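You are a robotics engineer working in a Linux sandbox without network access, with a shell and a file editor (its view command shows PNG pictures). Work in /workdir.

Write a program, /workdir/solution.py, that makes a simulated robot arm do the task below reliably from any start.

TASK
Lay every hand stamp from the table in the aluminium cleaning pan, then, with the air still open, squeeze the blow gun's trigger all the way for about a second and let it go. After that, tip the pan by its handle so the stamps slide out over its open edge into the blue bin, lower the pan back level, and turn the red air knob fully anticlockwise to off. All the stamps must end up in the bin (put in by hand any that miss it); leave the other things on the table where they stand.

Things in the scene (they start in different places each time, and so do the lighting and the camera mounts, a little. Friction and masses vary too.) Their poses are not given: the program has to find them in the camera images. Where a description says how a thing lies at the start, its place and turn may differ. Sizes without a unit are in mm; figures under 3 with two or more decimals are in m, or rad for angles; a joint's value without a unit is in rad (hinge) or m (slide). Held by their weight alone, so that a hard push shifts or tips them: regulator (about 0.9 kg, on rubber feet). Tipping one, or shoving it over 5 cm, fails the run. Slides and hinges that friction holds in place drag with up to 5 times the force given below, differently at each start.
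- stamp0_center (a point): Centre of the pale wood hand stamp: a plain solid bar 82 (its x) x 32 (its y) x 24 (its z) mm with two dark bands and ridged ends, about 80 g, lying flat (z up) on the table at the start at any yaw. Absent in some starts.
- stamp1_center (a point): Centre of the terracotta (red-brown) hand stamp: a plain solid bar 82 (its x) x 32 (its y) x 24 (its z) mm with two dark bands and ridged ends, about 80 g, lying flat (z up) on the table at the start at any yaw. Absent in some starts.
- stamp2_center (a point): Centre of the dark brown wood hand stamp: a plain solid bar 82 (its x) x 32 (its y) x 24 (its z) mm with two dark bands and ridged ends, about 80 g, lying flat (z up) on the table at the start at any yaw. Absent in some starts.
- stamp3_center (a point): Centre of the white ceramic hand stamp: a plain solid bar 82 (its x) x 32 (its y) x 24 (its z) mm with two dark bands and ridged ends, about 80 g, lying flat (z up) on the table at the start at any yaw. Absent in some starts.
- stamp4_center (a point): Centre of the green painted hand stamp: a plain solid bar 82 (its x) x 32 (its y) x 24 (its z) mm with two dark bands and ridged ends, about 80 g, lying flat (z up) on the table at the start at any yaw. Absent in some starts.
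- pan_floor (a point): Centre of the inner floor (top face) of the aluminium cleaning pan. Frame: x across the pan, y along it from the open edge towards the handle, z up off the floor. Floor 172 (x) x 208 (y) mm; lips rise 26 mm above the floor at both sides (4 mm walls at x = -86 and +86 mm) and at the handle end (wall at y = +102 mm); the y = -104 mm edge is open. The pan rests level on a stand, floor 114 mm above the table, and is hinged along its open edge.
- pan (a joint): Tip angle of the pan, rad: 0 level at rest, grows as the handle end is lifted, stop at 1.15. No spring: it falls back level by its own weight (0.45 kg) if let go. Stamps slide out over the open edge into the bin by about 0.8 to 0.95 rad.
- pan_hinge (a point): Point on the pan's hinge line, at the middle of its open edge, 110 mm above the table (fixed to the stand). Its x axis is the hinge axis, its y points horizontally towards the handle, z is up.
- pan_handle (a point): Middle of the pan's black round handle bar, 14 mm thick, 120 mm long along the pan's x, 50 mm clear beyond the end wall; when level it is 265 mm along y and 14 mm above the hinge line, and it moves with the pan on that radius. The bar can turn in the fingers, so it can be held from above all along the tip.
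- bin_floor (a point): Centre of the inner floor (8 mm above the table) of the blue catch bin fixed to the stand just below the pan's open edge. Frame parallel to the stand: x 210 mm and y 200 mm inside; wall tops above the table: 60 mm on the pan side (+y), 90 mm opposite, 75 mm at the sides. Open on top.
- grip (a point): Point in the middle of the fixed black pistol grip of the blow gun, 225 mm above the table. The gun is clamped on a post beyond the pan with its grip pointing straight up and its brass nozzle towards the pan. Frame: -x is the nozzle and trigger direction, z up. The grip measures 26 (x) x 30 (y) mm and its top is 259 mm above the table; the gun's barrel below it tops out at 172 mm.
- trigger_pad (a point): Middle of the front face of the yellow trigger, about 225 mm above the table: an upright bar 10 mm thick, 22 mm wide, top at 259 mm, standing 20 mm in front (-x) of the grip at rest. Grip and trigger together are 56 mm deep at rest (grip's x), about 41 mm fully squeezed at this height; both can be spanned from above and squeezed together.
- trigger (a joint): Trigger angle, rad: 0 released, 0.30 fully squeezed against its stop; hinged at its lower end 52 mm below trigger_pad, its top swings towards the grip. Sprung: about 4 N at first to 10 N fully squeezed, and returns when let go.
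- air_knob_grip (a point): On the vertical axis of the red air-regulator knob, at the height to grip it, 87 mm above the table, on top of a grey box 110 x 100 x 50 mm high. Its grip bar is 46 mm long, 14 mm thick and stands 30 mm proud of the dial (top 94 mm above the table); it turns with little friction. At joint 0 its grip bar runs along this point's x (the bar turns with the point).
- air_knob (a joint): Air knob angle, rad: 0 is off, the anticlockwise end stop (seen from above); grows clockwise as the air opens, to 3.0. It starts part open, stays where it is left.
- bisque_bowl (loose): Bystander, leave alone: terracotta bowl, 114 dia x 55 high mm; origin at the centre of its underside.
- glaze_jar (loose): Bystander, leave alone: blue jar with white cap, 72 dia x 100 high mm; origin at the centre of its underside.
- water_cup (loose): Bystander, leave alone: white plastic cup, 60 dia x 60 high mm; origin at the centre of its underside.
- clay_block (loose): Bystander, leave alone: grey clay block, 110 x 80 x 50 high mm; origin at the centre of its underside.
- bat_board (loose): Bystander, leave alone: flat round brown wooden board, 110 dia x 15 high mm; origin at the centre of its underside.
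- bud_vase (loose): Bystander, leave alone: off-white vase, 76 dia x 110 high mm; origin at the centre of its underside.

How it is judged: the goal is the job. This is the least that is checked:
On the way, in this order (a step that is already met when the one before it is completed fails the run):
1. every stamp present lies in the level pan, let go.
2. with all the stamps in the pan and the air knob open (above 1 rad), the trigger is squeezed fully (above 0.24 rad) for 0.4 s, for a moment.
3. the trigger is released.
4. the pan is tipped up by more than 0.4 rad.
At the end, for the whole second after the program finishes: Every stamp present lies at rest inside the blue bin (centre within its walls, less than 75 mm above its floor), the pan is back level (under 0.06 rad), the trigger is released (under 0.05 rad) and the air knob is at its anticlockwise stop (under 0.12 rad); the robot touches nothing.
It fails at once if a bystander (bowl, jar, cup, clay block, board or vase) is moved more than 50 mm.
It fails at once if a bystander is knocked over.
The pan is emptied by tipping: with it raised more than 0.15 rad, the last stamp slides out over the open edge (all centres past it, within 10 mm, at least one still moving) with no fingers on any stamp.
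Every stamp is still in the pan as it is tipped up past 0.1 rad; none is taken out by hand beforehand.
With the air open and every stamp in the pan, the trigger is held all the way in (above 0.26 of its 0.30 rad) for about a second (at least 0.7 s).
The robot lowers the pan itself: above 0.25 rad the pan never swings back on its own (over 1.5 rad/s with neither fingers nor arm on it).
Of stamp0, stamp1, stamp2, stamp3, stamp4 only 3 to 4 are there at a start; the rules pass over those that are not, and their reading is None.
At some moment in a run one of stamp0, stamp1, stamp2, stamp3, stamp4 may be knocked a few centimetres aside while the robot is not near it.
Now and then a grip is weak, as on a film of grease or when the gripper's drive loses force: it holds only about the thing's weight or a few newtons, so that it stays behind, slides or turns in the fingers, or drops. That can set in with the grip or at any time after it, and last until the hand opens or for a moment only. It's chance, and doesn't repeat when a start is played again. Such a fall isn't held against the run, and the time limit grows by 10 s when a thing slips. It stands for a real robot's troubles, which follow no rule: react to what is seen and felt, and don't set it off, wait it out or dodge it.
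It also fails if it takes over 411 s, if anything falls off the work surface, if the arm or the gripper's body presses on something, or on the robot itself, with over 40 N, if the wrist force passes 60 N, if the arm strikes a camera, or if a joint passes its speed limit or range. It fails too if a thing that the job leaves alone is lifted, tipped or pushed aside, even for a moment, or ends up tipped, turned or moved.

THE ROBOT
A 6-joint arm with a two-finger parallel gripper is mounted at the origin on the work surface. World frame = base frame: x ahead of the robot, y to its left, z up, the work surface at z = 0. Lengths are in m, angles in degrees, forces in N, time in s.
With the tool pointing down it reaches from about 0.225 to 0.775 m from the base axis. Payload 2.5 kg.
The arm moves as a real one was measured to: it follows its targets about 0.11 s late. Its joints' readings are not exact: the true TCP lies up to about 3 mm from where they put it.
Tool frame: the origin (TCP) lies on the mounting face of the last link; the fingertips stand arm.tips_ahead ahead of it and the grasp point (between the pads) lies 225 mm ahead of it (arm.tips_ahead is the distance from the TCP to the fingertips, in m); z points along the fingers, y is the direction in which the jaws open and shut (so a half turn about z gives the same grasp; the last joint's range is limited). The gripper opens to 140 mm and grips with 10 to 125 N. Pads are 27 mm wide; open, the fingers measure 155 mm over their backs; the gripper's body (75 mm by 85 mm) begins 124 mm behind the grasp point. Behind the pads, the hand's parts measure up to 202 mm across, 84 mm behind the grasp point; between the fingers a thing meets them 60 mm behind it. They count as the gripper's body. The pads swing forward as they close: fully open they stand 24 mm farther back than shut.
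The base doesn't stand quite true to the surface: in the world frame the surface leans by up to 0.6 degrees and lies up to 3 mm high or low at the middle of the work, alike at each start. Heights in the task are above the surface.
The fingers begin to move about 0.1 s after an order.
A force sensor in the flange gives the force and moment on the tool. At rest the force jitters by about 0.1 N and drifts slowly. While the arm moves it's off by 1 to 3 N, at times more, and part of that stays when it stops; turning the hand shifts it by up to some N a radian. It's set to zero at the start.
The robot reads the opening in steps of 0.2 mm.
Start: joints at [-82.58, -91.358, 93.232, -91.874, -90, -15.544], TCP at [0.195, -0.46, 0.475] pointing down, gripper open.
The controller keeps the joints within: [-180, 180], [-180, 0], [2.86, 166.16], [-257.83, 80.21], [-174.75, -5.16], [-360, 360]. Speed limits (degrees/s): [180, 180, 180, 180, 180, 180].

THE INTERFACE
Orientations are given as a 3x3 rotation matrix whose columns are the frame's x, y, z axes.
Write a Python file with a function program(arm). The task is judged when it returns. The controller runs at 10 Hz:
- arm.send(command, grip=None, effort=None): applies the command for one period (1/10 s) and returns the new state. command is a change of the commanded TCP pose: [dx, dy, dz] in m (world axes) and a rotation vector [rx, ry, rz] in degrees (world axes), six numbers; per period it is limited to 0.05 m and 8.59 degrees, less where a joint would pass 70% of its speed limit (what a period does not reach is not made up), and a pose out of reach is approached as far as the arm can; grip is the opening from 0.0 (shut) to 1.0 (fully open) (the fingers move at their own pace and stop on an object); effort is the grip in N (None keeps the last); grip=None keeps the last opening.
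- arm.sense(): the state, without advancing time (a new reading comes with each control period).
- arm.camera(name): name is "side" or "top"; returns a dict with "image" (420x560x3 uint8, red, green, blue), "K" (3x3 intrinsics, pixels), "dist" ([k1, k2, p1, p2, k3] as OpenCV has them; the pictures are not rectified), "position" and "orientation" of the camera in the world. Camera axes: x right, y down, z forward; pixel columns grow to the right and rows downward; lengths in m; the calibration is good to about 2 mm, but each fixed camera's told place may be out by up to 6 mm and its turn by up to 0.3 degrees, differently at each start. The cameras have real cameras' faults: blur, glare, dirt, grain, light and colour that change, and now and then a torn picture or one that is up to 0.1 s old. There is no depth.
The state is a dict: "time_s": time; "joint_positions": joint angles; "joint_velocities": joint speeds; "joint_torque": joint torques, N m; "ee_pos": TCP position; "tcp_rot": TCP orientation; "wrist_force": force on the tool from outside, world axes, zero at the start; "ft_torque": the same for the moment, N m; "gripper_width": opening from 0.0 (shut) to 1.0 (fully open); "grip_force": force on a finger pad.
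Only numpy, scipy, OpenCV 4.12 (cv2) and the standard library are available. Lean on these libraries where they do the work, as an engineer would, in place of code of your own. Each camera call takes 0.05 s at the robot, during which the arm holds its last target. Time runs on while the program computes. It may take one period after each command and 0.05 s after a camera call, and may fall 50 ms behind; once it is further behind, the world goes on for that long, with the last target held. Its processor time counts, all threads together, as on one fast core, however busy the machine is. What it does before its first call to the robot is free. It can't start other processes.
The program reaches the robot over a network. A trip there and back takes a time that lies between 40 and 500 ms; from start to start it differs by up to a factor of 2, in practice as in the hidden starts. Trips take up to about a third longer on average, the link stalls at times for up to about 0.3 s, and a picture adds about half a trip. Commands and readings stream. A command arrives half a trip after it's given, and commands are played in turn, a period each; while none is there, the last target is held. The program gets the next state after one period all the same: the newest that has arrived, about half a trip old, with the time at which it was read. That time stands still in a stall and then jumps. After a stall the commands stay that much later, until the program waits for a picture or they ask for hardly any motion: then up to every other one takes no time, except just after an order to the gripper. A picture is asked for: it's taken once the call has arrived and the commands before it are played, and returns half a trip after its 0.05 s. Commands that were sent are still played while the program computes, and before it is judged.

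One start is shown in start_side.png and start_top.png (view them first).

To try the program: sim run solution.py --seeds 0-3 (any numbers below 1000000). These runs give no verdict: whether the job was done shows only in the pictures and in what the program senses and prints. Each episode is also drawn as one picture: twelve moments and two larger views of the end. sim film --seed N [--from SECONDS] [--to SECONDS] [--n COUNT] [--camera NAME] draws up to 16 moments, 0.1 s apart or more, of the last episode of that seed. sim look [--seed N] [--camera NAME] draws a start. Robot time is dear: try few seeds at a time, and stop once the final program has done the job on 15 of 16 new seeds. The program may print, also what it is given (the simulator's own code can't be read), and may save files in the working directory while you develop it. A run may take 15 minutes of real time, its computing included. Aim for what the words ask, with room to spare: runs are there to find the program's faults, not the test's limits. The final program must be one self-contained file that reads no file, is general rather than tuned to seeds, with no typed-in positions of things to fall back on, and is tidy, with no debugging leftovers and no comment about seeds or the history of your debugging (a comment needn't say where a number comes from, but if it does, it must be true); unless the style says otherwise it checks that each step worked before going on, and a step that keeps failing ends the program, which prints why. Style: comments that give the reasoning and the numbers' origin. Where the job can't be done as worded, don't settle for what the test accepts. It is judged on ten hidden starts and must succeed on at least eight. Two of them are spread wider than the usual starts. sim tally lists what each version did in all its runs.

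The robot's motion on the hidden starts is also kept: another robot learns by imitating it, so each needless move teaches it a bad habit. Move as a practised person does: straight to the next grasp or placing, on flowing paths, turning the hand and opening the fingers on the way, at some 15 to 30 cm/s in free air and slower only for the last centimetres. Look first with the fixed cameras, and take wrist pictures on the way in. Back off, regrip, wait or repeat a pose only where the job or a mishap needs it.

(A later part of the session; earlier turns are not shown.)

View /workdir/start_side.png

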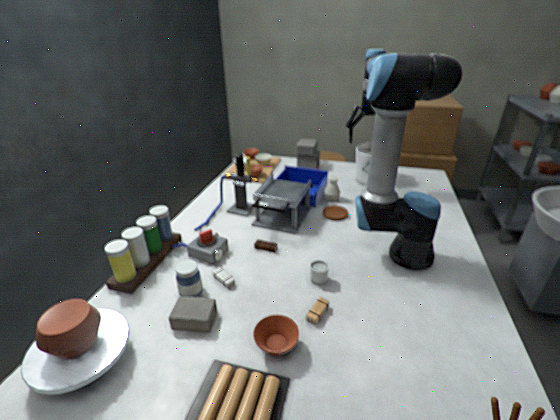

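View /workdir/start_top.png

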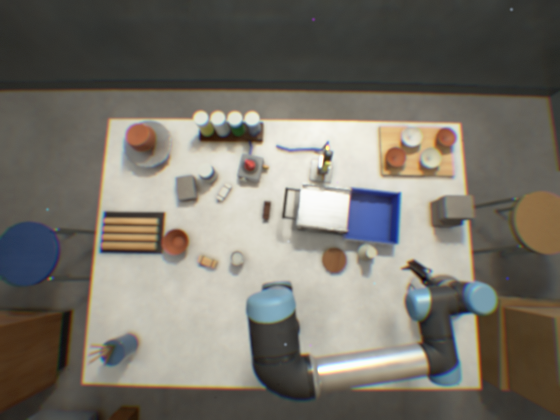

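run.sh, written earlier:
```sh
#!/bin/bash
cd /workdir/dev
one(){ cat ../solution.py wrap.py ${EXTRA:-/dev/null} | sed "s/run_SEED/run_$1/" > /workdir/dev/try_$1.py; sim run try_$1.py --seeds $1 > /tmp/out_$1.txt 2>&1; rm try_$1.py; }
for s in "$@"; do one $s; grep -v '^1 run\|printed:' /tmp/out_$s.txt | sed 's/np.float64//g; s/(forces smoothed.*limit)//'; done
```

```bash
cd /workdir; wc -l solution.py; sed -n 1,520p solution.py
```

```bash
cd /workdir; sed -n 520,1020p solution.py
```

```bash
cd /workdir; sed -n 1020,1600p solution.py
```

```bash
cd /workdir/dev; cat run.sh wrap.py t10.py t3.py t11.py; ls . data | head -120
```

```text
1555 solution.py
"""Clean the hand stamps: pan, blow gun, tip into the bin, air off.

Seeing.   Each thing is a few convex solids. It is found by its outline in the two pictures,
          then placed by drawing the solids and matching the drawing to the pixels. The
          cameras' told places are corrected from each other and from the sight of the fingers.
Moving.   The same solids are the obstacles for choosing grasps and arched paths. The arm is
          stiff (about 50 N/mm downwards) and its readings come late, so it relies on
          clearance and on a gentle grip, not on stopping at a touch.
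Checking. Grips are checked by the opening, results by the cameras.

Shapes are written in mm, all else in m and rad. Sizes come from the task; those that it does
not give (stand, post, hoses, bands, finger links) were measured in camera pictures.
"""
import functools
import itertools
from typing import NamedTuple

import cv2
import numpy as np
from scipy import fft, interpolate, ndimage
from scipy.spatial.transform import Rotation

MM = 1e-3
UP = np.array([0.0, 0.0, 1.0])

# All work is in the table's frame. The base leans alike at each start; touching the table with
# the fingertips gave its height in the base frame as -0.4 mm + 0.0072 x + 0.0029 y.
TABLE_ORIGIN = np.array([0.0, 0.0, -0.4 * MM])
TABLE_AXES = Rotation.from_rotvec([0.0029, -0.0072, 0.0]).as_matrix()


class Failure(Exception):
    """A step that cannot be done, or has failed too often."""


def rot_z(angle):
    c, s = np.cos(angle), np.sin(angle)
    return np.array([[c, -s, 0.0], [s, c, 0.0], [0.0, 0.0, 1.0]])


def wrap(angle, period=2 * np.pi):
    return (angle + period / 2) % period - period / 2


# ------------------------------------------------------------------------------------ shapes

class Part:
    """A convex solid between two rings of corners. Parts of one paint have a like colour."""

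    def __init__(self, lower, upper, paint, only_faces=None):
        n = len(lower)
        self.corners = np.vstack([lower, upper]) * MM
        self.paint = paint
        sides = [[i, (i + 1) % n, n + (i + 1) % n, n + i] for i in range(n)]
        faces = sides + [range(n, 2 * n), range(n)]
        shades = [i * 4 // n for i in range(n)] + [4, 5]  # faces that catch the light alike
        keep = only_faces or range(n + 2)
        self.faces = [np.array(faces[i]) for i in keep]
        self.shades = [shades[i] for i in keep]
        a, b, c = self.corners[[face[:3] for face in self.faces]].transpose(1, 0, 2)
        normals = np.cross(b - a, c - a)
        normals *= np.sign(np.sum(normals * (a - self.corners.mean(0)), 1))[:, None]
        self.normals = normals / np.linalg.norm(normals, axis=1, keepdims=True)
        self.offsets = np.sum(self.normals * a, 1)


def box(x0, x1, y0, y1, z0, z1, paint, only_faces=None, turn=0.0):
    ring = [(x0, y0), (x1, y0), (x1, y1), (x0, y1)]
    lower, upper = (np.array([(x, y, z) for x, y in ring]) @ rot_z(turn).T for z in (z0, z1))
    return Part(lower, upper, paint, only_faces)


def rod(start, end, radius, paint, end_radius=None, sides=8):
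    start, end = np.array(start, float), np.array(end, float)
    u, v = np.linalg.svd((end - start)[None])[2][1:]
    t = (np.arange(sides)[:, None] + 0.5) * 2 * np.pi / sides
    ring = (np.cos(t) * u + np.sin(t) * v) * 2 / (1 + np.cos(np.pi / sides))
    return Part(start + radius * ring, end + (end_radius or radius) * ring, paint)


def drum(radius, z0, z1, paint, top_radius=None):
    return rod((0, 0, z0), (0, 0, z1), radius, paint, top_radius, 16)


def hose(*points):
    return [rod(a, b, 4, "hose", sides=4) for a, b in zip(points, points[1:])]


def regulator_parts(bar_turn):
    """Origin under the knob. The gauge faces -x; with the air off the knob's bar lies along x."""
    return [*hose((53, 0, 18), (109, 19, 18), (154, 41, 5), (215, 29, 5)),
            rod((13, -45, 30), (13, -79, 30), 7, "brass"),
            box(-54, 54, -49, 49, 4, 50, "grey"),
            rod((-54, 22, 31), (-61, 22, 31), 19, "gauge"),
            drum(36, 50, 56, "black"), drum(24, 56, 64, "red"),
            box(-23, 23, -7, 7, 64, 94, "bar", turn=bar_turn)]


# Parts are listed so that later ones cover earlier ones, seen from above.
STAMP = [box(-41, 41, -16, 16, 0, 24, "body"),
         *(box(x - 1.7, x + 1.7, -16, 16, 0, 24, "band", [0, 2, 4]) for x in (-24, 24))]
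# Stand, bin and pan; the origin is on the table under the hinge, y points to the handle.
STATION = [box(-95, 95, 0, 215, 0, 10, "plate"),
           box(-105, 105, -213, -13, 0, 8, "blue"), box(-109, 109, -217, -213, 0, 90, "blue"),
           box(105, 109, -213, -13, 0, 75, "blue"), box(-109, -105, -213, -13, 0, 75, "blue"),
           box(-109, 109, -13, -9, 0, 60, "blue"),
           *(box(x - 8, x + 8, 185, 201, 10, 108, "leg") for x in (-78, 78)),
           box(-88, 88, 0, 208, 108, 114, "floor"),
           box(84, 88, 0, 208, 114, 140, "lip"), box(-88, -84, 0, 208, 114, 140, "lip"),
           box(-88, 88, 204, 208, 114, 140, "end"),
           *(rod((x, 208, 124), (x, 265, 124), 5, "black") for x in (-59, 59)),
           rod((-62, 265, 124), (62, 265, 124), 7, "black")]
# Origin on the table under the pistol grip.
GUN = [*hose((66, 0, 158), (93, 0, 140), (102, 4, 25), (89, 161, 5), (101, 221, 5)),
       box(-46, 53, -47, 47, 0, 13, "plate"), box(-16, 20, -18, 18, 13, 133, "post"),
       box(-20, 24, -22, 22, 133, 150, "clamp"),
       rod((-81, 0, 158), (66, 0, 158), 5, "brass", sides=4),
       rod((-53, 0, 158), (41, 0, 158), 14, "barrel"),
       box(-13, 13, -15, 15, 172, 259, "black"), box(-43, -33, -11, 11, 173, 259, "yellow")]
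BOWL = [drum(24, 0, 54, "clay", 56), drum(25, 7, 8, "bottom")]
JAR = [drum(34, 0, 11, "blue"), drum(34, 11, 53, "label"), drum(34, 53, 86, "blue"),
       drum(32, 84, 98, "cap")]
CUP = [drum(18, 0, 60, "wall", 29), drum(26, 59, 60, "inside"), drum(23, 55, 56, "water")]
BLOCK = [box(-55, 55, -40, 40, 0, 50, "clay")]
BOARD = [drum(55, 0, 15, "wood")]
VASE = [drum(30, 0, 35, "glaze", 38), drum(38, 35, 85, "glaze", 18), drum(16, 85, 110, "neck", 20)]

PAN_FLOOR, BIN_FLOOR = 114 * MM, 8 * MM

# A hand pose is (x, y, z, yaw, tilt): the grasp point, the turn about the vertical and the lean
# about the jaws' direction, which stays level. The hand's frame has y along the jaws and z
# towards the wrist.
GRASP_AHEAD = 225 * MM
TOOL_FLIP = np.diag([1.0, -1.0, -1.0])


def hand_axes(pose):
    return Rotation.from_euler("ZY", np.asarray(pose)[..., 3:]).as_matrix()


def backed_off(pose, distance):
    return np.r_[pose[:3] + distance * hand_axes(pose)[:, 2], pose[3:]]


def tip_reach(opening):
    """From the grasp point to the fingertips: 18.9 mm shut, 24 mm less when fully open.

    The pads swing on links 100 mm long that start 2.8 degrees inwards.
    """
    return (18.9 + 100 * (np.sqrt(1 - (opening / 0.2 - 0.049) ** 2) - 0.9988)) * MM


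def hand_blocks(opening):
    """The hand as (lower ring, upper ring) blocks in mm; the first two are the bare pads."""
    half, tip = opening / 2 / MM, -tip_reach(opening) / MM

    def ring(x, y0, y1, z):
        return np.array([(-x, y0, z), (x, y0, z), (x, y1, z), (-x, y1, z)])

    pad = ring(13.5, half, half + 7.5, tip), ring(13.5, half, half + 7.5, tip + 42)
    finger = ring(14, half, half + 11, tip + 42), ring(18, half, half + 14, tip + 62)
    links = ring(18, half, half + 37, tip + 62), ring(18, 10, 70, 150)
    mirrored = [(lower * (1, side, 1), upper * (1, side, 1))
                for lower, upper in (pad, finger, links) for side in (1, -1)]
    return mirrored + [tuple(drum(44, 118, 225, "hand").corners.reshape(2, -1, 3) / MM)]


def hand_things(pose, opening):
    """The pads, and the rest of the hand, as things."""
    axes = hand_axes(pose)
    blocks = [np.array(block) for block in hand_blocks(opening)]
    for pad in blocks[:2]:  # black on white, they come out 1 mm smaller all round in a picture
        pad -= np.sign(pad - pad.mean((0, 1)))
    parts = [Part(lower @ axes.T, upper @ axes.T, "hand") for lower, upper in blocks]
    for part in parts:
        part.shades = [0] * len(part.faces)  # matt black, whichever way it faces
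    return [Thing(some, (*pose[:2], 0.0), pose[2]) for some in (parts[:2], parts[2:])]


def skin(blocks, spacing=10.0):
    """Points (m) on the sides of the blocks, close enough that no bar or lip slips between."""
    points = []
    for lower, upper in blocks:
        for t in np.linspace(0, 1, int(np.linalg.norm(upper - lower, axis=1).max() / spacing) + 2):
            ring = lower + t * (upper - lower)
            for a, b in zip(ring, np.roll(ring, 1, 0)):
                count = int(np.linalg.norm(b - a) / spacing / 1.5) + 1
                points.append(a + np.arange(count)[:, None] / count * (b - a))
    return np.vstack(points) * MM


@functools.cache
def hand_cloud(opening):
    """Points on the hand, and a ring that takes in the wrist's housings at any turn."""
    t = np.linspace(0, 2 * np.pi, 36, endpoint=False)
    wrist = np.column_stack([150 * np.cos(t), 150 * np.sin(t), np.full_like(t, 275)]) * MM
    return np.vstack([skin(hand_blocks(opening)[:6]), skin(hand_blocks(opening)[6:], 20), wrist])


def arm_thing(joints):
    """The arm's links as thick rods, to tell what it hides. The lengths are those of a UR5e."""
    links = zip(np.radians(joints), (162.5, 0, 0, 133.3, 99.7, 99.6), (0, -425, -392.2, 0, 0, 0),
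                (90, 0, 0, 90, -90, 0))
    origin, axes, frames = np.zeros(3), rot_z(np.pi), []
    for angle, along, across, twist in links:
        axes = axes @ rot_z(angle)
        origin = origin + axes @ (across, 0, along)
        axes = axes @ Rotation.from_euler("x", twist, degrees=True).as_matrix()
        frames.append((origin, axes[:, 2]))
    (shoulder, out), (elbow, _), (wrist1, _), (wrist2, down), (wrist3, ahead), (tcp, _) = frames
    rods = [((0, 0, 0), shoulder, 85), (shoulder - 70 * out, shoulder + 215 * out, 75),
            (shoulder + 138 * out, elbow + 138 * out, 60),
            (elbow - 60 * out, elbow + 215 * out, 70), (elbow, wrist1, 52),
            (wrist1 - 65 * out, wrist2, 52), (wrist2 - 65 * down, wrist3, 52),
            (wrist3 - 65 * ahead, tcp, 52)]
    return Thing([rod(a, b, radius, "arm") for a, b, radius in rods], (0, 0, 0))


def elbow_angle(poses):
    """Roughly the elbow's bend at the hand poses, from the same lengths; 0 is out of reach."""
    wrist = poses[..., :3] + (GRASP_AHEAD + 0.0996) * hand_axes(poses)[..., 2]
    out = np.sqrt(np.maximum(np.sum(wrist[..., :2] ** 2, -1) - 0.1333 ** 2, 0)) - 0.0997
    span = out ** 2 + (wrist[..., 2] - 0.1625) ** 2
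    return np.arccos(np.clip((span - 0.425 ** 2 - 0.3922 ** 2) / (2 * 0.425 * 0.3922), -1, 1))


class Thing:
    """Parts at a pose (x, y, yaw), standing on a surface at height z.

    What is kept of a sighting is the line of sight to the thing's middle, so that the pose
    follows any later correction of the cameras.
    """

    def __init__(self, parts, pose, z=0.0):
        self.parts, self.z = parts, z
        self.solids = parts  # what the hand keeps clear of
        self.guess = np.array(pose, float)
        self.middle = z + np.mean([part.corners[:, 2].mean() for part in parts])
        self.sightings = {}

    def sight(self, match):
        ray = np.r_[match.pose[:2], self.middle] - match.camera.eye
        self.sightings[match.camera] = ray / np.linalg.norm(ray), match.pose[2], match.yaw_weight

    def place_for(self, camera):
        ray = self.sightings[camera][0]
        return (camera.eye + ray * (self.middle - camera.eye[2]) / ray[2])[:2]

    @property
    def pose(self):
        if not self.sightings:
            return self.guess
        # A camera is trusted across its line of sight, not along it, and by its sharpness.
        weights = {camera: (np.eye(2) - np.outer(ray[:2], ray[:2])) / camera.blur ** 2
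                   for camera, (ray, _, _) in self.sightings.items()}
        place = np.linalg.solve(sum(weights.values()),
                                sum(w @ self.place_for(camera) for camera, w in weights.items()))
        _, yaws, yaw_weights = zip(*self.sightings.values())
        return np.r_[place, np.average(yaws, weights=yaw_weights)]

    @property
    def frame(self):
        pose = self.pose
        return np.r_[pose[:2], self.z], rot_z(pose[2])

    def at(self, x, y, z):
        """The point of the table's frame that lies at (x, y, z) mm in the thing's own."""
        origin, axes = self.frame
        return origin + axes @ (x, y, z) * MM

    def local(self, points):
        origin, axes = self.frame
        return (points - origin) @ axes

    def distance(self, points, within):
        """From each point to the thing, at most `within`; errs on the short side at corners."""
        distance = np.full(len(points), within)
        local = self.local(points)
        corners = np.vstack([solid.corners for solid in self.solids])
        near = np.flatnonzero(((local > corners.min(0) - within)
                               & (local < corners.max(0) + within)).all(1))
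        local = local[near].T
        for solid in self.solids:
            if len(solid.faces) > 3:  # not merely painted on
                to_solid = (solid.normals @ local - solid.offsets[:, None]).max(0)
                distance[near] = np.minimum(distance[near], to_solid)
        return distance


# ---------------------------------------------------------------------------------- pictures

# Things are searched for in maps of the part of the table that the arm can serve.
CELL = 3 * MM
MAP_CORNER, MAP_SHAPE = np.array([0.12, -0.66]), (236, 440)
GRID = MAP_CORNER + CELL * np.stack(np.mgrid[:MAP_SHAPE[0], :MAP_SHAPE[1]], -1)


class Camera:
    def __init__(self, name, shot):
        self.name, self.K = name, shot["K"]
        self.eye = (shot["position"] - TABLE_ORIGIN) @ TABLE_AXES
        self.told_eye = self.eye.copy()
        self.axes = TABLE_AXES.T @ shot["orientation"]
        self.blur = {"top": 1.2, "side": 0.8}[name]  # pixels; the top lens is the softer
        self.straighten = cv2.initUndistortRectifyMap(
            self.K, shot["dist"], None, self.K, shot["image"].shape[1::-1], cv2.CV_32FC1)

    def project(self, points):
        p = (points - self.eye) @ self.axes @ self.K.T
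        return p[..., :2] / p[..., 2:]

    def to_map(self, image, z):
        """The image as it would lie on the level plane at height z."""
        plane = np.column_stack([(0, CELL, 0), (CELL, 0, 0), np.r_[MAP_CORNER, z] - self.eye])
        return cv2.warpPerspective(image, self.K @ self.axes.T @ plane, MAP_SHAPE[::-1],
                                   flags=cv2.INTER_LINEAR | cv2.WARP_INVERSE_MAP,
                                   borderMode=cv2.BORDER_REPLICATE)


class Picture:
    """Shots averaged, straightened, and scaled so that the table's colour is (1, 1, 1)."""

    def __init__(self, camera, shots, robot):
        self.camera, self.robot = camera, robot
        image = np.mean([shot["image"] for shot in shots], 0, dtype=np.float32)
        ring = np.array([[1, 1, 1], [1, 0, 1], [1, 1, 1]], np.uint8)
        image = np.clip(image, cv2.erode(image, ring), cv2.dilate(image, ring))  # stuck pixels
        image = cv2.remap(cv2.GaussianBlur(image, (0, 0), 0.5), *camera.straighten,
                          cv2.INTER_CUBIC)
        table = np.percentile(camera.to_map(image, 0.0)[::4, ::4].reshape(-1, 3), 65, axis=0)
        self.image = np.clip(image / (table + 1), 0, 1.5).astype(np.float32)

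    def map(self, z):
        return self.camera.to_map(self.image, z)

    def hidden(self, things, z):
        """The pixels at which the robot or one of the things covers the plane at height z."""
        return self.covered([*self.robot, *things], z)

    def covered(self, things, z):
        mask = np.zeros(self.image.shape[:2], np.uint8)
        for thing in things:
            origin, axes = thing.frame
            for part in thing.parts:
                corners = part.corners @ axes.T + origin
                if corners[:, 2].max() > z:
                    corners[:, 2] = np.maximum(corners[:, 2], z)
                    outline = cv2.convexHull(self.camera.project(corners).round().astype(np.int32))
                    cv2.fillConvexPoly(mask, outline, 1)
        return cv2.dilate(mask, np.ones((3, 3), np.uint8)) > 0


HUE = 1.0
class Match:
    """Fits the pose of some parts to one picture by drawing them and comparing.

    Light and shadows are unknown, so each face takes the colour that suits the pixels best
    and the ground is any smooth colour: only the places of the edges decide.
    """

    FINE = 4  # drawn at this many samples a pixel, each way
    SPREAD = 0.08  # a pixel that is off by more than this is a shadow or glare and counts less
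    MARGIN = 4  # pixels of ground round the parts

    def __init__(self, picture, parts, pose, z, hidden):
        self.camera, self.parts, self.z = picture.camera, parts, z
        self.pose, self.yaw_weight = np.array(pose, float), 1e-6
        self.paints = sorted({part.paint for part in parts})
        corners = np.vstack([part.corners for part in parts])
        self.radius = np.abs(corners[:, :2]).max()
        uv = self.camera.project(corners @ rot_z(pose[2]).T + (*pose[:2], z)).astype(int)
        last = np.array(picture.image.shape[1::-1]) - 4
        self.corner = np.clip(uv.min(0) - self.MARGIN - 1, 0, last)
        far = np.maximum(uv.max(0) + self.MARGIN + 3, self.corner + 4)
        cut = np.s_[self.corner[1]:far[1], self.corner[0]:far[0]]
        self.shape = hidden[cut].shape
        drawn = self.draw(pose)[::self.FINE, ::self.FINE] > 0
        self.visible = np.sum(drawn & ~hidden[cut]) / max(drawn.sum(), 1)
        disc = cv2.getStructuringElement(cv2.MORPH_ELLIPSE, (2 * self.MARGIN + 1,) * 2)
        self.used = (cv2.dilate(drawn.astype(np.uint8), disc) > 0) & ~hidden[cut]
        self.pixels = picture.image[cut][self.used]
        # Shadows change brightness and not hue, so differences in hue count for more.
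        self.pixels += HUE * (self.pixels - self.pixels.mean(1, keepdims=True))
        self.weights = np.ones(len(self.pixels), np.float32)
        # The ground is bilinear between knots some 14 pixels apart.
        rows, columns = (
            np.maximum(0, 1 - np.abs(index[:, None] / (n - 1) * spans - np.arange(spans + 1)))
            for index, n in zip(np.nonzero(self.used), self.shape)
            for spans in [int(np.clip(round(n / 14), 1, 5))])
        self.knots = np.hstack([rows * column[:, None] for column in columns.T]).astype(np.float32)

    def draw(self, pose):
        """The label of the face seen at each sample; 0 is the ground."""
        axes, origin = rot_z(pose[2]), np.r_[pose[:2], self.z]
        eye = (self.camera.eye - origin) @ axes
        labels = np.zeros((self.shape[0] * self.FINE, self.shape[1] * self.FINE), np.uint8)
        for part in self.parts:
            uv = self.camera.project(part.corners @ axes.T + origin) - self.corner
            uv = np.round(((uv + 0.5) * self.FINE - 0.5) * 16).astype(np.int32)
            first = 1 + 6 * self.paints.index(part.paint)
            for i in np.flatnonzero(part.normals @ eye > part.offsets):
                cv2.fillConvexPoly(labels, uv[part.faces[i]], first + part.shades[i], shift=4)
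        return labels

    def blurred(self, image):
        return cv2.GaussianBlur(image, (0, 0), self.camera.blur).reshape(*self.shape, -1)[self.used]

    def misfit(self, error):
        """Robust (Cauchy) cost of the errors, and the weight that each pixel earns."""
        squares = np.mean(error ** 2, 1) / self.SPREAD ** 2
        return np.log1p(squares).sum(), 1 / (1 + squares)

    def colour_in(self):
        """Solve for the colours at the present pose and return the cost that remains."""
        (h, w), n = self.shape, 1 + 6 * len(self.paints)
        pixel = (np.arange(h * self.FINE) // self.FINE * w)[:, None] \
            + np.arange(w * self.FINE) // self.FINE
        cover = np.bincount((pixel * n + self.draw(self.pose)).ravel(), minlength=h * w * n)
        cover = cover.reshape(h, w, n).astype(np.float32) / self.FINE ** 2
        faces = 1 + np.flatnonzero(cover.any((0, 1))[1:])
        cover = self.blurred(np.ascontiguousarray(cover[..., np.r_[0, faces]]))
        self.basis = np.hstack([cover[:, 1:], cover[:, :1] * self.knots])
        # Faces of one paint are tied loosely, or a thin face could take any colour.
        group = np.r_[(faces - 1) // 6, np.full(self.knots.shape[1], -1)]
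        same = group[:, None] == group
        tie = 0.26 * np.eye(len(group)) - 0.25 * same / same.sum(1)
        weighted = self.basis.T * self.weights
        self.solver = np.linalg.solve(weighted @ self.basis + tie, weighted)
        colours = self.solver @ self.pixels
        self.palette = np.zeros((n, 4), np.float32)
        self.palette[0, 3], self.palette[faces, :3] = 1, colours[:len(faces)]
        self.ground = self.knots @ colours[len(faces):]
        area = self.basis.sum(0)[:, None] + 1e-6
        self.colours = {name: (colours * area)[group == i].sum(0) / area[group == i].sum()
                        for i, name in [(-1, "ground"), *enumerate(self.paints)] if i in group}
        self.error = self.pixels - self.basis @ colours
        self.cost, self.weights = self.misfit(self.error)
        return self.cost

    def predict(self, pose):
        fine = np.take(self.palette, self.draw(pose), 0)
        drawn = self.blurred(cv2.resize(fine, self.shape[::-1], interpolation=cv2.INTER_AREA))
        return drawn[:, :3] + drawn[:, 3:] * self.ground

    def refine(self, turn=True, rounds=8):
        """Gauss-Newton on the pose, with the colours projected out."""
        steps = np.diag([2 * MM, 2 * MM, 3 * MM / self.radius])[:3 if turn else 2]
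        for _ in range(rounds):
            self.colour_in()
            slopes = np.stack([self.predict(self.pose + s) - self.predict(self.pose - s)
                               for s in steps]) / 2
            slopes -= self.basis @ (self.solver @ slopes)
            weighted = (slopes * self.weights[:, None]).reshape(len(steps), -1)
            normal = weighted @ slopes.reshape(len(steps), -1).T + 1e-3 * np.eye(len(steps))
            move = np.linalg.solve(normal, weighted @ self.error.ravel())
            self.pose += np.clip(1.4 * move, -2.5, 2.5) @ steps  # reweighting makes steps short
            self.yaw_weight = 1 / np.linalg.inv(normal)[-1, -1]
            if np.abs(move).max() < 0.1:
                break
        self.colour_in()
        return self

    def gain(self):
        """How much the parts take off the cost of bare ground."""
        weights = np.ones(len(self.pixels))
        for _ in range(3):
            weighted = self.knots.T * weights
            ground = np.linalg.solve(weighted @ self.knots + 1e-3 * np.eye(len(weighted)),
                                     weighted @ self.pixels)
            bare, weights = self.misfit(self.pixels - self.knots @ ground)
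        return bare - self.cost

    def explained(self):
        """The gain as a share of the cost of bare ground."""
        gain = self.gain()
        return gain / (gain + self.cost + 1)


def rectangle(a, b):
    return [(-a, -b, a, -b), (a, -b, a, b), (a, b, -a, b), (-a, b, -a, -b)]


def circle(radius):
    t = np.linspace(0, 2 * np.pi, 25)
    ring = radius * np.column_stack([np.cos(t), np.sin(t)])
    return np.hstack([ring[:-1], ring[1:]])


def loosened(score):
    """Forgive a cell or two of disagreement between the cameras."""
    return cv2.GaussianBlur(cv2.dilate(score, np.ones((3, 3), np.uint8)), (0, 0), 1)


def outline_scores(picture, lines, z, yaws):
    """For each yaw and map cell, how well edges run along the lines (mm) at height z: -1 to 1."""
    plane = cv2.GaussianBlur(np.sqrt(picture.map(z) + 0.05), (0, 0), 0.8)
    gx, gy = cv2.Sobel(plane, -1, 0, 1, scale=1 / 8), cv2.Sobel(plane, -1, 1, 0, scale=1 / 8)
    xx, yy, xy = (cv2.transform(a, np.full((1, 3), 1 / 3)) for a in (gx * gx, gy * gy, gx * gy))
    # The doubled angle of the gradient, so that light on dark and dark on light count alike.
    field = np.stack([xx - yy, 2 * xy]) / (xx + yy + 0.012 ** 2)
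    ends = np.array(lines, float).view(complex) * MM
    strokes = [np.linspace(a, b, int(abs(b - a) / (2 * MM))) for a, b in ends]
    points = np.concatenate(strokes)
    across = np.concatenate([np.full(len(s), 1j * np.sign(s[-1] - s[0])) for s in strokes])
    size = 270, 480  # the map and room for the outline to overhang it
    spectrum, scores = fft.rfft2(field, size), []
    for turn in np.exp(1j * np.array(yaws)):
        kernel = np.zeros(size, np.complex64)
        cells = np.round(points * turn / CELL)
        np.add.at(kernel, (cells.real.astype(int), cells.imag.astype(int)),
                  (across * turn) ** 2 / len(points))
        product = spectrum * fft.rfft2(np.stack([kernel.real, kernel.imag])).conj()
        scores.append(loosened(fft.irfft2(product.sum(0), size)[:MAP_SHAPE[0], :MAP_SHAPE[1]]))
    return np.stack(scores)


def peaks(scores, yaws, apart=25 * MM):
    """Yield (pose, score) from the best down."""
    best = scores.max(0)
    while best.max() > 0:
```

```text
    while best.max() > 0:
        cell = np.unravel_index(best.argmax(), MAP_SHAPE)
        yield np.r_[GRID[cell], yaws[scores[:, cell[0], cell[1]].argmax()]], best[cell]
        cv2.circle(best, (int(cell[1]), int(cell[0])), int(apart / CELL), 0, -1)


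def colour_map(picture, z, measure, size=2.0):
    """A measure of colour, (red, green, blue) -> number, smoothed over `size` cells."""
    value = measure(*cv2.split(cv2.GaussianBlur(picture.map(z), (0, 0), size)))
    return loosened(np.maximum(value, 0))


def redness(r, g, b):
    return (r - 2 * g + 0.8 * b) / (r + g + b + 0.3)  # terracotta scores half of the knob's red


def yellowness(r, g, b):
    return np.minimum(r, g) - b - 0.5 * np.abs(r - g)


def blueness(r, g, b):
    return (b - r) / (r + g + b + 0.15)


def brownness(r, g, b):
    return (r - b) / (r + g + b + 0.15)


def greyness(r, g, b):
    return 1 - 5 * (np.max([r, g, b], 0) - np.min([r, g, b], 0)) / (r + g + b + 0.15)


def stamp_likeness(picture, hidden, match):
    """Log-odds that the matched pose holds a stamp, going by this picture alone.

    A coloured stamp stands out from plain ground on all four sides; the white one shows by its
    two bands. Each sign is the weakest of several contrasts, so that edges and shadows fail it.
    The weights are a logistic fit to the candidates in pictures of 60 starts.
    """
    axes, origin = rot_z(match.pose[2]), np.r_[match.pose[:2], match.z]
    eye = (picture.camera.eye - origin) @ axes
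    grid = np.stack(np.meshgrid(*[np.linspace(-1, 1, 7)] * 2, [0]), -1)[:, :, 0]

    def colour(centre, half_x, half_y):
        points = (centre + grid * (half_x, half_y, 0)) * MM @ axes.T + origin
        uv = picture.camera.project(points).astype(np.float32)
        seen = cv2.remap(hidden.view(np.uint8), uv, None, cv2.INTER_NEAREST, borderValue=1) == 0
        values = cv2.remap(picture.image, uv, None, cv2.INTER_LINEAR)[seen]
        return np.median(values, 0) if seen.mean() > 0.4 else np.full(3, np.nan)

    body = colour((0, 0, 24), 16, 9)
    # Beyond a side that faces away, the ground shows only past the top edge.
    around = np.array([colour((0, 27 * s, 24 * (s * eye[1] < 0)), 30, 3) for s in (-1, 1)]
                      + [colour((53 * s, 0, 24 * (s * eye[0] < 0)), 3, 12) for s in (-1, 1)])
    around = around[np.isfinite(around[:, 0])]
    stands_out, tinted, unevenness = 0.0, 0.0, 0.15
    if len(around) >= 3:
        contrasts = np.linalg.norm(around - body, axis=1) / (np.linalg.norm(around, axis=1) + 0.2)
        stands_out, unevenness = contrasts.min(), around.std(0).max() / (around.mean() + 0.1)
        hues = [c / (c.mean(-1, keepdims=True) + 0.1) for c in (around, body)]
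        tinted = (hues[0] - hues[1]).std(1).min()
    dips = [min(colour((x + dx, 0, 24), 1, 11).mean() for dx in (-9, 9))
            - colour((x, 0, 24), 1, 11).mean() for x in (-24, 24)]
    signs = np.nan_to_num([stands_out, tinted, np.min(dips) / (body.mean() + 0.1), unevenness])
    signs = np.clip(signs, (0, 0, -0.03, 0), (0.3, 0.1, 0.1, 0.4))
    match.signs = np.r_[match.explained(), signs, min(max(signs[1], signs[2], 0), 0.03)]
    return 12 * match.explained() + signs @ (11, 20, 40, -13) - 5.5


# ------------------------------------------------------------------------------------- scene

def open_cells(things, radius):
    """Map cells that are more than `radius` from where any of the things stands."""
    taken = np.zeros(MAP_SHAPE, np.uint8)
    for thing in things:
        origin, axes = thing.frame
        for part in thing.parts:
            if part.paint != "hose" and part.corners[:, 2].min() < 0.1:
                cells = ((part.corners @ axes.T + origin)[:, :2] - MAP_CORNER) / CELL
                cv2.fillConvexPoly(taken, cv2.convexHull(cells[:, ::-1].astype(np.int32)), 1)
    return cv2.distanceTransform(1 - taken, cv2.DIST_L2, 3) > radius / CELL


def cells_near(place, radius):
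    return np.linalg.norm(GRID - place[:2], axis=2) < radius


def seen_scores(pictures, masks, lines, z, yaws):
    """Outline scores, averaged over the cameras that have a view of each cell."""
    size = int(np.abs(lines).max() * MM / CELL * 1.5)
    views = [cv2.blur(picture.camera.to_map(np.float32(~mask), z), (size, size)) ** 3
             for picture, mask in zip(pictures, masks)]
    total = sum(view * outline_scores(picture, lines, z, yaws)
                for picture, view in zip(pictures, views))
    return total / np.maximum(sum(views), 0.5 + 0.35 * len(views))


def likeliest(pictures, masks, parts, guesses):
    """The guesses, ordered by how much the parts gain at them as they are."""
    return sorted(guesses, key=lambda guess: -sum(
        Match(picture, parts, guess, 0.0, mask).refine(rounds=0).gain()
        for picture, mask in zip(pictures, masks)))


def whiteness(pictures, z):
    """Grey and no darker than the surroundings, which rules out round shadows: 0.3 to 1."""
    light = [picture.map(z).mean(2) for picture in pictures]
    ratio = np.min([cv2.blur(m, (9, 9)) / (cv2.blur(m, (41, 41)) + 0.01) for m in light], 0)
    grey = colour_map(pictures[0], z, greyness, 4) / 0.7
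    return np.clip(np.minimum(grey, (loosened(ratio) - 0.75) / 0.2), 0.3, 1)


class Scene:
    """Where the things other than stamps are, and the means to find stamps among them."""

    def __init__(self, top, side):
        pictures = top, side
        self.cameras = top.camera, side.camera
        self.fixtures, self.finger_sightings, self.vase = [], [], None
        self.station = self.add(pictures, STATION, self.station_guesses(top))
        self.align_cameras()
        self.gun = self.add(pictures, GUN, self.gun_guesses(pictures))
        body = regulator_parts(0.0)[:-1]
        self.regulator = self.add(pictures, body, self.regulator_guesses(pictures, body))
        self.align_cameras()
        self.find_bystanders(pictures)
        self.read_knob(side)

    def add(self, pictures, parts, guesses, turn=True):
        """Fit the parts from each guess and keep the fit that gains most as a fixture."""
        masks = [picture.hidden([], 0.0) for picture in pictures]

        def fits(poses, rounds):
            return [Match(picture, parts, pose, 0.0, mask).refine(turn, rounds)
                    for picture, pose, mask in zip(pictures, poses, masks)]

        rough = max((fits([guess] * len(pictures), 3) for guess in guesses),
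                    key=lambda matches: sum(match.gain() for match in matches))
        thing = Thing(parts, rough[0].pose)
        for match in fits([match.pose for match in rough], 8):
            if match.visible > 0.7:
                thing.sight(match)
        self.fixtures.append(thing)
        return thing

    def align_cameras(self):
        """Shift the cameras so that they agree on the big things, and with the arm on its fingers.

        Least squares on the two shifts. The told places are good to about 4.5 mm (6 mm and
        0.3 degrees at worst), a fit of a thing to about 2 mm, one of the fingers to 1.5 mm.
        """
        def slope(thing, camera):
            ray = thing.sightings[camera][0]
            block = np.column_stack([np.eye(2), -ray[:2] / ray[2]])
            return np.hstack([block * (camera is other) for other in self.cameras])

        def across(thing):
            """Turns an error on the table into one across the side camera's slanting view."""
            ray = thing.sightings[side][0][:2]
            return np.linalg.cholesky(np.eye(2) - np.outer(ray, ray)).T

        top, side = self.cameras
        rows = [np.eye(6) / 4.5]
        wanted = [np.r_[top.told_eye - top.eye, side.told_eye - side.eye] / 4.5]
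        for thing in self.fixtures[:3]:  # station, gun and regulator
            if len(thing.sightings) == 2:
                rows.append(across(thing) @ (slope(thing, top) - slope(thing, side)) / 2)
                wanted.append(across(thing) @ (thing.place_for(side) - thing.place_for(top)) / 2)
        for pads in self.finger_sightings:
            rows.append(across(pads) @ slope(pads, side) / 1.5)
            wanted.append(across(pads) @ (pads.guess[:2] - pads.place_for(side)) / 1.5)
        shift = np.linalg.lstsq(np.vstack(rows), np.concatenate(wanted), rcond=None)[0]
        top.eye, side.eye = top.eye + shift[:3], side.eye + shift[3:]

    def sight_fingers(self, side):
        """Correct the cameras by where the side one sees the black pads against the table."""
        pads, *rest = side.robot
        hidden = side.covered(rest, 0.0) | side.covered(self.fixtures, pads.z - 0.03)
        match = Match(side, pads.parts, pads.guess, pads.z, hidden).refine(turn=False, rounds=5)
        if match.visible < 0.25:
            return
        match = Match(side, pads.parts, match.pose, pads.z, hidden).refine(turn=False)
        dark = match.colours["hand"].mean() < 0.7 * match.colours["ground"].mean()
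        plausible = 8 * MM if len(self.finger_sightings) > 1 else 25 * MM
        if dark and match.explained() > 0.3 \
                and np.linalg.norm(match.pose[:2] - pads.guess[:2]) < plausible:
            pads.sight(match)
            self.finger_sightings.append(pads)
            self.align_cameras()

    @staticmethod
    def station_guesses(top):
        """The bin is the one big blue patch; the pan adjoins one of its four sides."""
        blue = blueness(*cv2.split(top.map(0.07)))
        mask = (blue > 0.5 * cv2.blur(blue, (40, 40)).max()).astype(np.uint8)
        mask = cv2.morphologyEx(mask, cv2.MORPH_OPEN, np.ones((9, 9), np.uint8))
        patches = cv2.findContours(mask, cv2.RETR_EXTERNAL, cv2.CHAIN_APPROX_NONE)[0]
        if not patches:
            raise Failure("the blue bin is not in sight")
        centre, _, angle = cv2.minAreaRect(max(patches, key=cv2.contourArea))
        centre = MAP_CORNER + CELL * np.array(centre[::-1])
        # The handle's black frame, 378 mm from the bin's centre, tells which side.
        yaws = wrap(-np.radians(angle) + np.arange(4)[:, None] * np.pi / 2
                    + np.radians([-6, -3, 0, 3, 6])).ravel()
        frame = [(-60, 0, 60, 0), (-59, 0, -59, -50), (59, 0, 59, -50)]
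        scores = outline_scores(top, frame, 0.124, yaws)
        for score, yaw in zip(scores, yaws):
            score *= cells_near(centre + 0.378 * rot_z(yaw)[:2, 1], 0.035)
        guesses = []
        for handle, _ in itertools.islice(peaks(scores, yaws), 2):
            along = handle[:2] - centre
            yaw = np.arctan2(-along[0], along[1])
            guesses.append(np.r_[handle[:2] - 0.265 * rot_z(yaw)[:2, 1], yaw])
        if not guesses:
            raise Failure("the pan's handle is not in sight")
        return guesses

    def gun_guesses(self, pictures):
        """Only the trigger is yellow at its height in both maps; the nozzle faces the pan."""
        score = np.prod([colour_map(picture, 0.235, yellowness) for picture in pictures], 0)
        score *= cells_near(self.station.at(0, 104, 0), 0.32)
        guesses = [np.r_[trigger[:2] + 38 * MM * rot_z(yaw)[:2, 0], yaw]
                   for trigger, _ in itertools.islice(peaks(score[None], [0.0]), 2)
                   for yaw in self.station.pose[2] + np.arange(-0.7, 0.71, 0.1)]
        if not guesses:
            raise Failure("the blow gun is not in sight")
        return likeliest(pictures, [p.hidden([], 0.0) for p in pictures], GUN, guesses)[:3]

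    @staticmethod
    def regulator_guesses(pictures, parts):
        """A red spot in a dark ring, on a box whose gauge faces the robot within 45 degrees."""
        ring = sum(outline_scores(picture, circle(30), 0.058, [0.0]) for picture in pictures)
        red = np.prod([colour_map(picture, 0.075, redness) for picture in pictures], 0)
        knob = next(peaks(np.maximum(ring, 0) ** 2 * red, [0.0]), None)
        if knob is None:
            raise Failure("the air knob is not in sight")
        # The blue hose leaves the box at the back and is a long lever for its yaw.
        blue = sum(colour_map(picture, 0.012, blueness, 1) for picture in pictures)
        line = np.vstack([np.linspace((65, 4, 0), (154, 41, 0), 12),
                          np.linspace((154, 41, 0), (200, 32, 0), 6)]) * MM

        def blue_along_hose(guess):
            cells = ((line @ rot_z(guess[2]).T)[:, :2] + guess[:2] - MAP_CORNER) / CELL
            return np.sqrt(ndimage.map_coordinates(blue, cells.T, order=1)).sum()

        guesses = [np.r_[knob[0][:2], yaw] for yaw in np.radians(np.arange(-45, 46, 2.5))]
        masks = [picture.hidden([], 0.0) for picture in pictures]
        return [max(guesses, key=blue_along_hose),
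                likeliest(pictures, masks, parts, guesses[::3])[0]]

    def read_knob(self, side):
        """Find the turn of the knob's bar on its box, 0 to pi, from its shape in the side view."""
        regulator = self.regulator
        sweep = [drum(36, 50, 56, "black"), drum(24, 56, 94, "red")]
        match = Match(side, sweep, regulator.pose, 0.0, side.hidden([], 0.1))
        match.paints = sorted({part.paint for part in regulator_parts(0.0)})

        def cost(turn):
            match.parts = regulator_parts(turn)[-5:]
            match.weights[:] = 1
            return match.colour_in()

        turn = min(np.arange(0, np.pi, 0.2), key=cost)
        cost(turn)
        match.refine(turn=False, rounds=3)
        self.bar_turn = min(turn + np.arange(-0.3, 0.31, 0.05), key=cost) % np.pi
        regulator.parts = regulator.solids = regulator_parts(self.bar_turn)

    def find_bystander(self, pictures, parts, solid, colour, outlines, least):
        """The best free place for the outlines, (lines, height), where the colour is right.

        It is left out if its score is under `least`, half of what the real one earns.
        """
        turn = parts is BLOCK
        yaws = np.radians(np.arange(0, 180, 12)) if turn else [0.0]
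        masks = [picture.hidden(self.fixtures, outlines[0][1] * MM) for picture in pictures]
        scores = np.mean([seen_scores(pictures, masks, lines, z * MM, yaws)
                          for lines, z in outlines], 0)
        scores *= np.clip(colour, 0, 1) * open_cells(self.fixtures, 0.03)
        # Things that stand beyond the arm's reach are not ours to mind.
        scores *= cells_near(np.zeros(2), 0.86) & (GRID[..., 1] > self.station.at(0, -217, 0)[1] - 0.05)
        best, thing = least, None
        faint = parts in (JAR, CUP, VASE)  # white on white: let the drawn shape have a say too
        for guess, score in itertools.islice(peaks(scores, yaws), 4 if faint else 1):
            if faint and 1.5 * score > best:
                score *= sum(Match(picture, parts, guess, 0.0, mask).refine(False, 2).explained()
                             for picture, mask in zip(pictures, masks))
            if score > best:
                best, thing = score, guess
        self.dbg.append(round(float(best), 2))
        if thing is not None:
            thing = self.add(pictures, parts, [thing], turn)
            thing.solids = [solid]
        return thing

    def find_bystanders(self, pictures):
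        top, side = pictures
        self.dbg = []
        self.find_bystander(pictures, BOWL, drum(57, 0, 55, "bowl"),
                            colour_map(top, 0.055, brownness, 4) / 0.12, 
                            [(circle(56), 55), (circle(56), 55), (circle(25), 7)], 0.25)
        # The jar's white cap hardly shows, but its blue band faces the side camera.
        towards = side.camera.eye[:2] - GRID
        facing = GRID + 35 * MM * towards / np.linalg.norm(towards, axis=2, keepdims=True)
        cells = ((facing - MAP_CORNER) / CELL).transpose(2, 0, 1)
        band, label = (ndimage.map_coordinates(colour_map(side, z, blueness, 4), cells, order=0)
                       for z in (0.067, 0.03))
        band *= side.camera.to_map(np.uint8(side.covered([self.station], 0.0)), 0.067) == 0
        self.find_bystander(pictures, JAR, drum(36, 0, 100, "jar"),
                            np.clip((band - label) / 0.04, 0.6, whiteness(pictures, 0.1) + 0.3),
                            [(circle(32), 98), (circle(34), 84), (circle(34), 53), (circle(34), 5)],
                            0.13)
        self.find_bystander(pictures, BLOCK, BLOCK[0], colour_map(top, 0.05, greyness, 4) / 0.7,
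                            [(rectangle(54, 39), 50)], 0.25)
        self.find_bystander(pictures, BOARD, BOARD[0], colour_map(top, 0.015, brownness, 4) / 0.12,
                            [(circle(55), 15)], 0.2)
        self.find_bystander(pictures, CUP, drum(30, 0, 60, "cup"), whiteness(pictures, 0.058),
                            [(circle(29), 60), (circle(25), 56), (circle(19), 0)], 0.15)

    def find_vase(self, pictures):
        """The arm hides the vase at the start; it matters only for a stamp that has strayed."""
        self.vase = self.vase or self.find_bystander(
            pictures, VASE, drum(38, 0, 110, "vase"), whiteness(pictures, 0.11),
            [(circle(20), 110), (circle(37), 40), (circle(30), 0)], 0.15)

    def table_cells(self, top):
        """Where a stamp could lie: clear of the known things and of clutter too big for one."""
        r, g, b = cv2.split(top.map(0.0))
        bare = (greyness(r, g, b) > 0.75) & (g > 0.5 * cv2.blur(g, (81, 81)))
        known = top.camera.to_map(np.uint8(top.hidden(self.fixtures, 0.0)), 0.0) > 0
        clutter = cv2.medianBlur(np.uint8(~bare & ~known), 7)
        clutter = cv2.morphologyEx(clutter, cv2.MORPH_OPEN, np.ones((27, 27), np.uint8))
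        clear = cv2.dilate(clutter, np.ones((13, 13), np.uint8)) == 0
        return clear & open_cells(self.fixtures, 0.012)

    def floor_cells(self, z):
        """Where a stamp's centre can be on the floor of the pan, or of the bin."""
        x, y, _ = np.moveaxis(self.station.local(np.dstack([GRID, np.zeros(MAP_SHAPE)])), 2, 0) / MM
        if z == PAN_FLOOR:
            return (np.abs(x) < 74) & (y > 0) & (y < 194)
        return (np.abs(x) < 95) & (np.abs(y + 113) < 90)

    def find_stamps(self, pictures, z, cells, tries, least=0.0, others=()):
        """Stamps lying at height z in the given cells, the likeliest first."""
        masks = [picture.hidden([*self.fixtures, *others], z + 4 * MM) for picture in pictures]
        yaws = np.radians(np.arange(0, 180, 12))
        bands = [(x, -16, x, 16) for x in (-28, -20, 20, 28)]
        scores = seen_scores(pictures, masks, rectangle(41, 16), z + 22 * MM, yaws) \
            + 0.4 * np.maximum(seen_scores(pictures, masks, bands, z + 24 * MM, yaws), 0)
        found = []
        for guess, score in itertools.islice(peaks(scores * cells, yaws, 0.04), tries):
            if score < 0.22:  # the faintest white stamps score 0.3
                break
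            stamp = self.fit_stamp(pictures, masks, guess, z)
            if stamp.likeness < 2 and score > 0.45:
                # A shadow at one end lengthens the outline: slide along it.
                slid = [guess + shift * MM * rot_z(guess[2])[:, 0] for shift in (-22, 22)]
                stamp = max([stamp] + [self.fit_stamp(pictures, masks, pose, z) for pose in slid],
                            key=lambda s: s.likeness)
            if stamp.likeness > least:
                found.append(stamp)
            if stamp.likeness > 2:  # so that its flank and shadow are not taken for another
                masks = [mask | picture.covered([stamp], z) for picture, mask in zip(pictures, masks)]
        stamps = []
        for stamp in sorted(found, key=lambda s: -s.likeness):
            if not any(overlap(stamp, other) for other in stamps):
                stamps.append(stamp)
        return stamps

    @staticmethod
    def fit_stamp(pictures, masks, guess, z):
        stamp, likenesses = Thing(STAMP, guess, z), []
        for picture, mask in zip(pictures, masks):
            match = Match(picture, STAMP, guess, z, mask)
            if match.visible > 0.55:
                stamp.sight(match.refine(rounds=5))
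                likenesses.append(stamp_likeness(picture, mask, match))
        places = [stamp.place_for(camera) for camera in stamp.sightings]
        # Two cameras put a real stamp some 3 mm apart; having only one counts as 12 mm.
        apart = np.linalg.norm(places[0] - places[1]) / MM if len(places) == 2 else 12
        stamp.likeness = np.mean(likenesses or [-np.inf]) - 0.19 * min(apart, 15)
        return stamp

    def follow_stamp(self, stamp, side, others):
        """The stamp as it now lies, knocked aside or not; None if the side view cannot tell."""
        mask = side.hidden([*self.fixtures, *others], stamp.z + 4 * MM)
        before = stamp.pose
        match = Match(side, STAMP, before, stamp.z, mask)
        if match.visible < 0.55:
            return stamp  # hidden: nothing speaks against its place
        match.refine(rounds=4)
        moved = np.linalg.norm(match.pose[:2] - before[:2]) + 0.04 * abs(match.pose[2] - before[2])
        likeness = stamp_likeness(side, mask, match)
        self.dbg2.append((round(moved * 1e3, 1), round(likeness, 1), round(match.explained(), 2)))
        if moved < 7 * MM and (likeness > 0 or match.explained() > 0.45):
            return stamp
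        cells = cells_near(before, 0.11)
        if stamp.z == 0:
            cells &= open_cells(self.fixtures, 0.012)
        found = self.find_stamps([side], stamp.z, cells, 3, -2.0, others)
        if found:
            return found[0]
        return stamp if moved < 5 * MM and match.explained() > 0.25 else None

    dbg2 = []


def overlap(stamp, other):
    """Whether two stamps are too close to be different ones."""
    spine = np.array([other.at(x, 0, 12) for x in (-25, 0, 25)])
    return stamp.distance(spine, 0.03).min() < 20 * MM


# ---------------------------------------------------------------------------------- planning

def clearance(poses, cloud, obstacles, within):
    """For each hand pose, how far the cloud stays from the obstacles, at most `within`."""
    poses = np.atleast_2d(poses)
    points = (cloud @ hand_axes(poses).transpose(0, 2, 1) + poses[:, None, :3]).reshape(-1, 3)
    low, high = points.min(0)[:2], points.max(0)[:2]
    distance = np.full(len(points), within)
    for thing in obstacles:
        place = thing.pose[:2]
        size = max(np.abs(solid.corners[:, :2]).max() for solid in thing.solids)
        if np.abs(np.clip(place, low, high) - place).max() < 1.5 * size + within:
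            distance = np.minimum(distance, thing.distance(points, within))
    return distance.reshape(len(poses), -1).min(1)


def nearest_yaw(yaw, present):
    """Of the yaws half a turn apart, the nearest; kept well inside the last joint's range."""
    yaw = present + wrap(yaw - present, np.pi)
    return yaw - np.pi * np.sign(yaw) if abs(yaw) > np.radians(200) else yaw


class Grasp(NamedTuple):
    """A way to hold a stamp, in the stamp's frame."""
    by_ends: bool  # jaws along the stamp instead of across it
    tilt: float
    offset: float  # of the pads from the stamp's centre
    margin: float  # between each open pad and the stamp

    @property
    def width(self):
        return 82 * MM if self.by_ends else 32 * MM

    @property
    def penalty(self):
        """In clearance that is worth giving up for an upright, centred grasp by the sides."""
        return 2.5 * MM * self.by_ends + 5 * MM * abs(self.tilt) + 0.08 * abs(self.offset)

    def hand_pose(self, stamp_pose, z):
        """The pads' lowest corner is 7 mm up, and their middle line meets the stamp 14 mm up."""
        yaw = stamp_pose[2] + self.by_ends * np.pi / 2
        height = 7 * MM + 13.5 * MM * abs(np.sin(self.tilt)) \
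            + tip_reach(self.width) * np.cos(self.tilt)
        along = self.offset + (height - 14 * MM) * np.tan(self.tilt)
        return np.r_[stamp_pose[:2] + along * rot_z(yaw)[:2, 0], z + height, yaw, self.tilt]

    def load(self, above=0.0):
        """Points on the held stamp from a height up, in the hand's frame."""
        pose = self.hand_pose(np.zeros(3), 0.0)
        points = skin([STAMP[0].corners.reshape(2, 4, 3) / MM])
        return (points[points[:, 2] >= above] - pose[:3]) @ hand_axes(pose)


GRASPS = sorted((Grasp(by_ends, tilt, offset * MM, margin * MM)
                 for by_ends, offsets in ((False, (0, -10, 10, -20, 20)), (True, (0,)))
                 for offset in offsets
                 for tilt in np.radians([0, -10, 10, -20, 20, -30, 30, -40, 40])
                 for margin in (16, 12, 8)),
                key=lambda grasp: grasp.penalty - grasp.margin)
AMPLE = 14 * MM  # more clearance than this is no better: things are placed to about 3 mm
TIGHT = 3 * MM  # the least that is ever tried
HOVER = 70 * MM  # from here the side camera sees both the pads and what is under them


def facing(pose, present):
    """The same grip at the yaw nearest to the present one."""
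    yaw = nearest_yaw(pose[3], present[3])
    return np.r_[pose[:3], yaw, pose[4] * np.cos(yaw - pose[3])]


def plan_grasp(stamp, obstacles):
    """The grasp that leaves most room on the way in and out, as (worth, grasp)."""
    best, stamp_pose = (-np.inf, None), stamp.pose
    for grasp in GRASPS:
        if min(grasp.margin, AMPLE) - grasp.penalty <= best[0]:
            continue
        pose = grasp.hand_pose(stamp_pose, stamp.z)
        room = min(grasp.margin, AMPLE)
        way_in = np.array([backed_off(pose, d) for d in (0.0, 0.02, 0.045, HOVER)])
        if elbow_angle(way_in).min() < 0.2:
            continue
        cloud = hand_cloud(grasp.width + 2 * grasp.margin)
        for poses in (way_in[:1], way_in[1:]):
            if room - grasp.penalty > best[0]:
                room = min(room, clearance(poses, cloud, obstacles, AMPLE).min())
        if room >= TIGHT and room - grasp.penalty > best[0] \
                and clearance(way_in[1:], grasp.load(), obstacles, AMPLE).min() > 0:
            best = room - grasp.penalty, grasp
```

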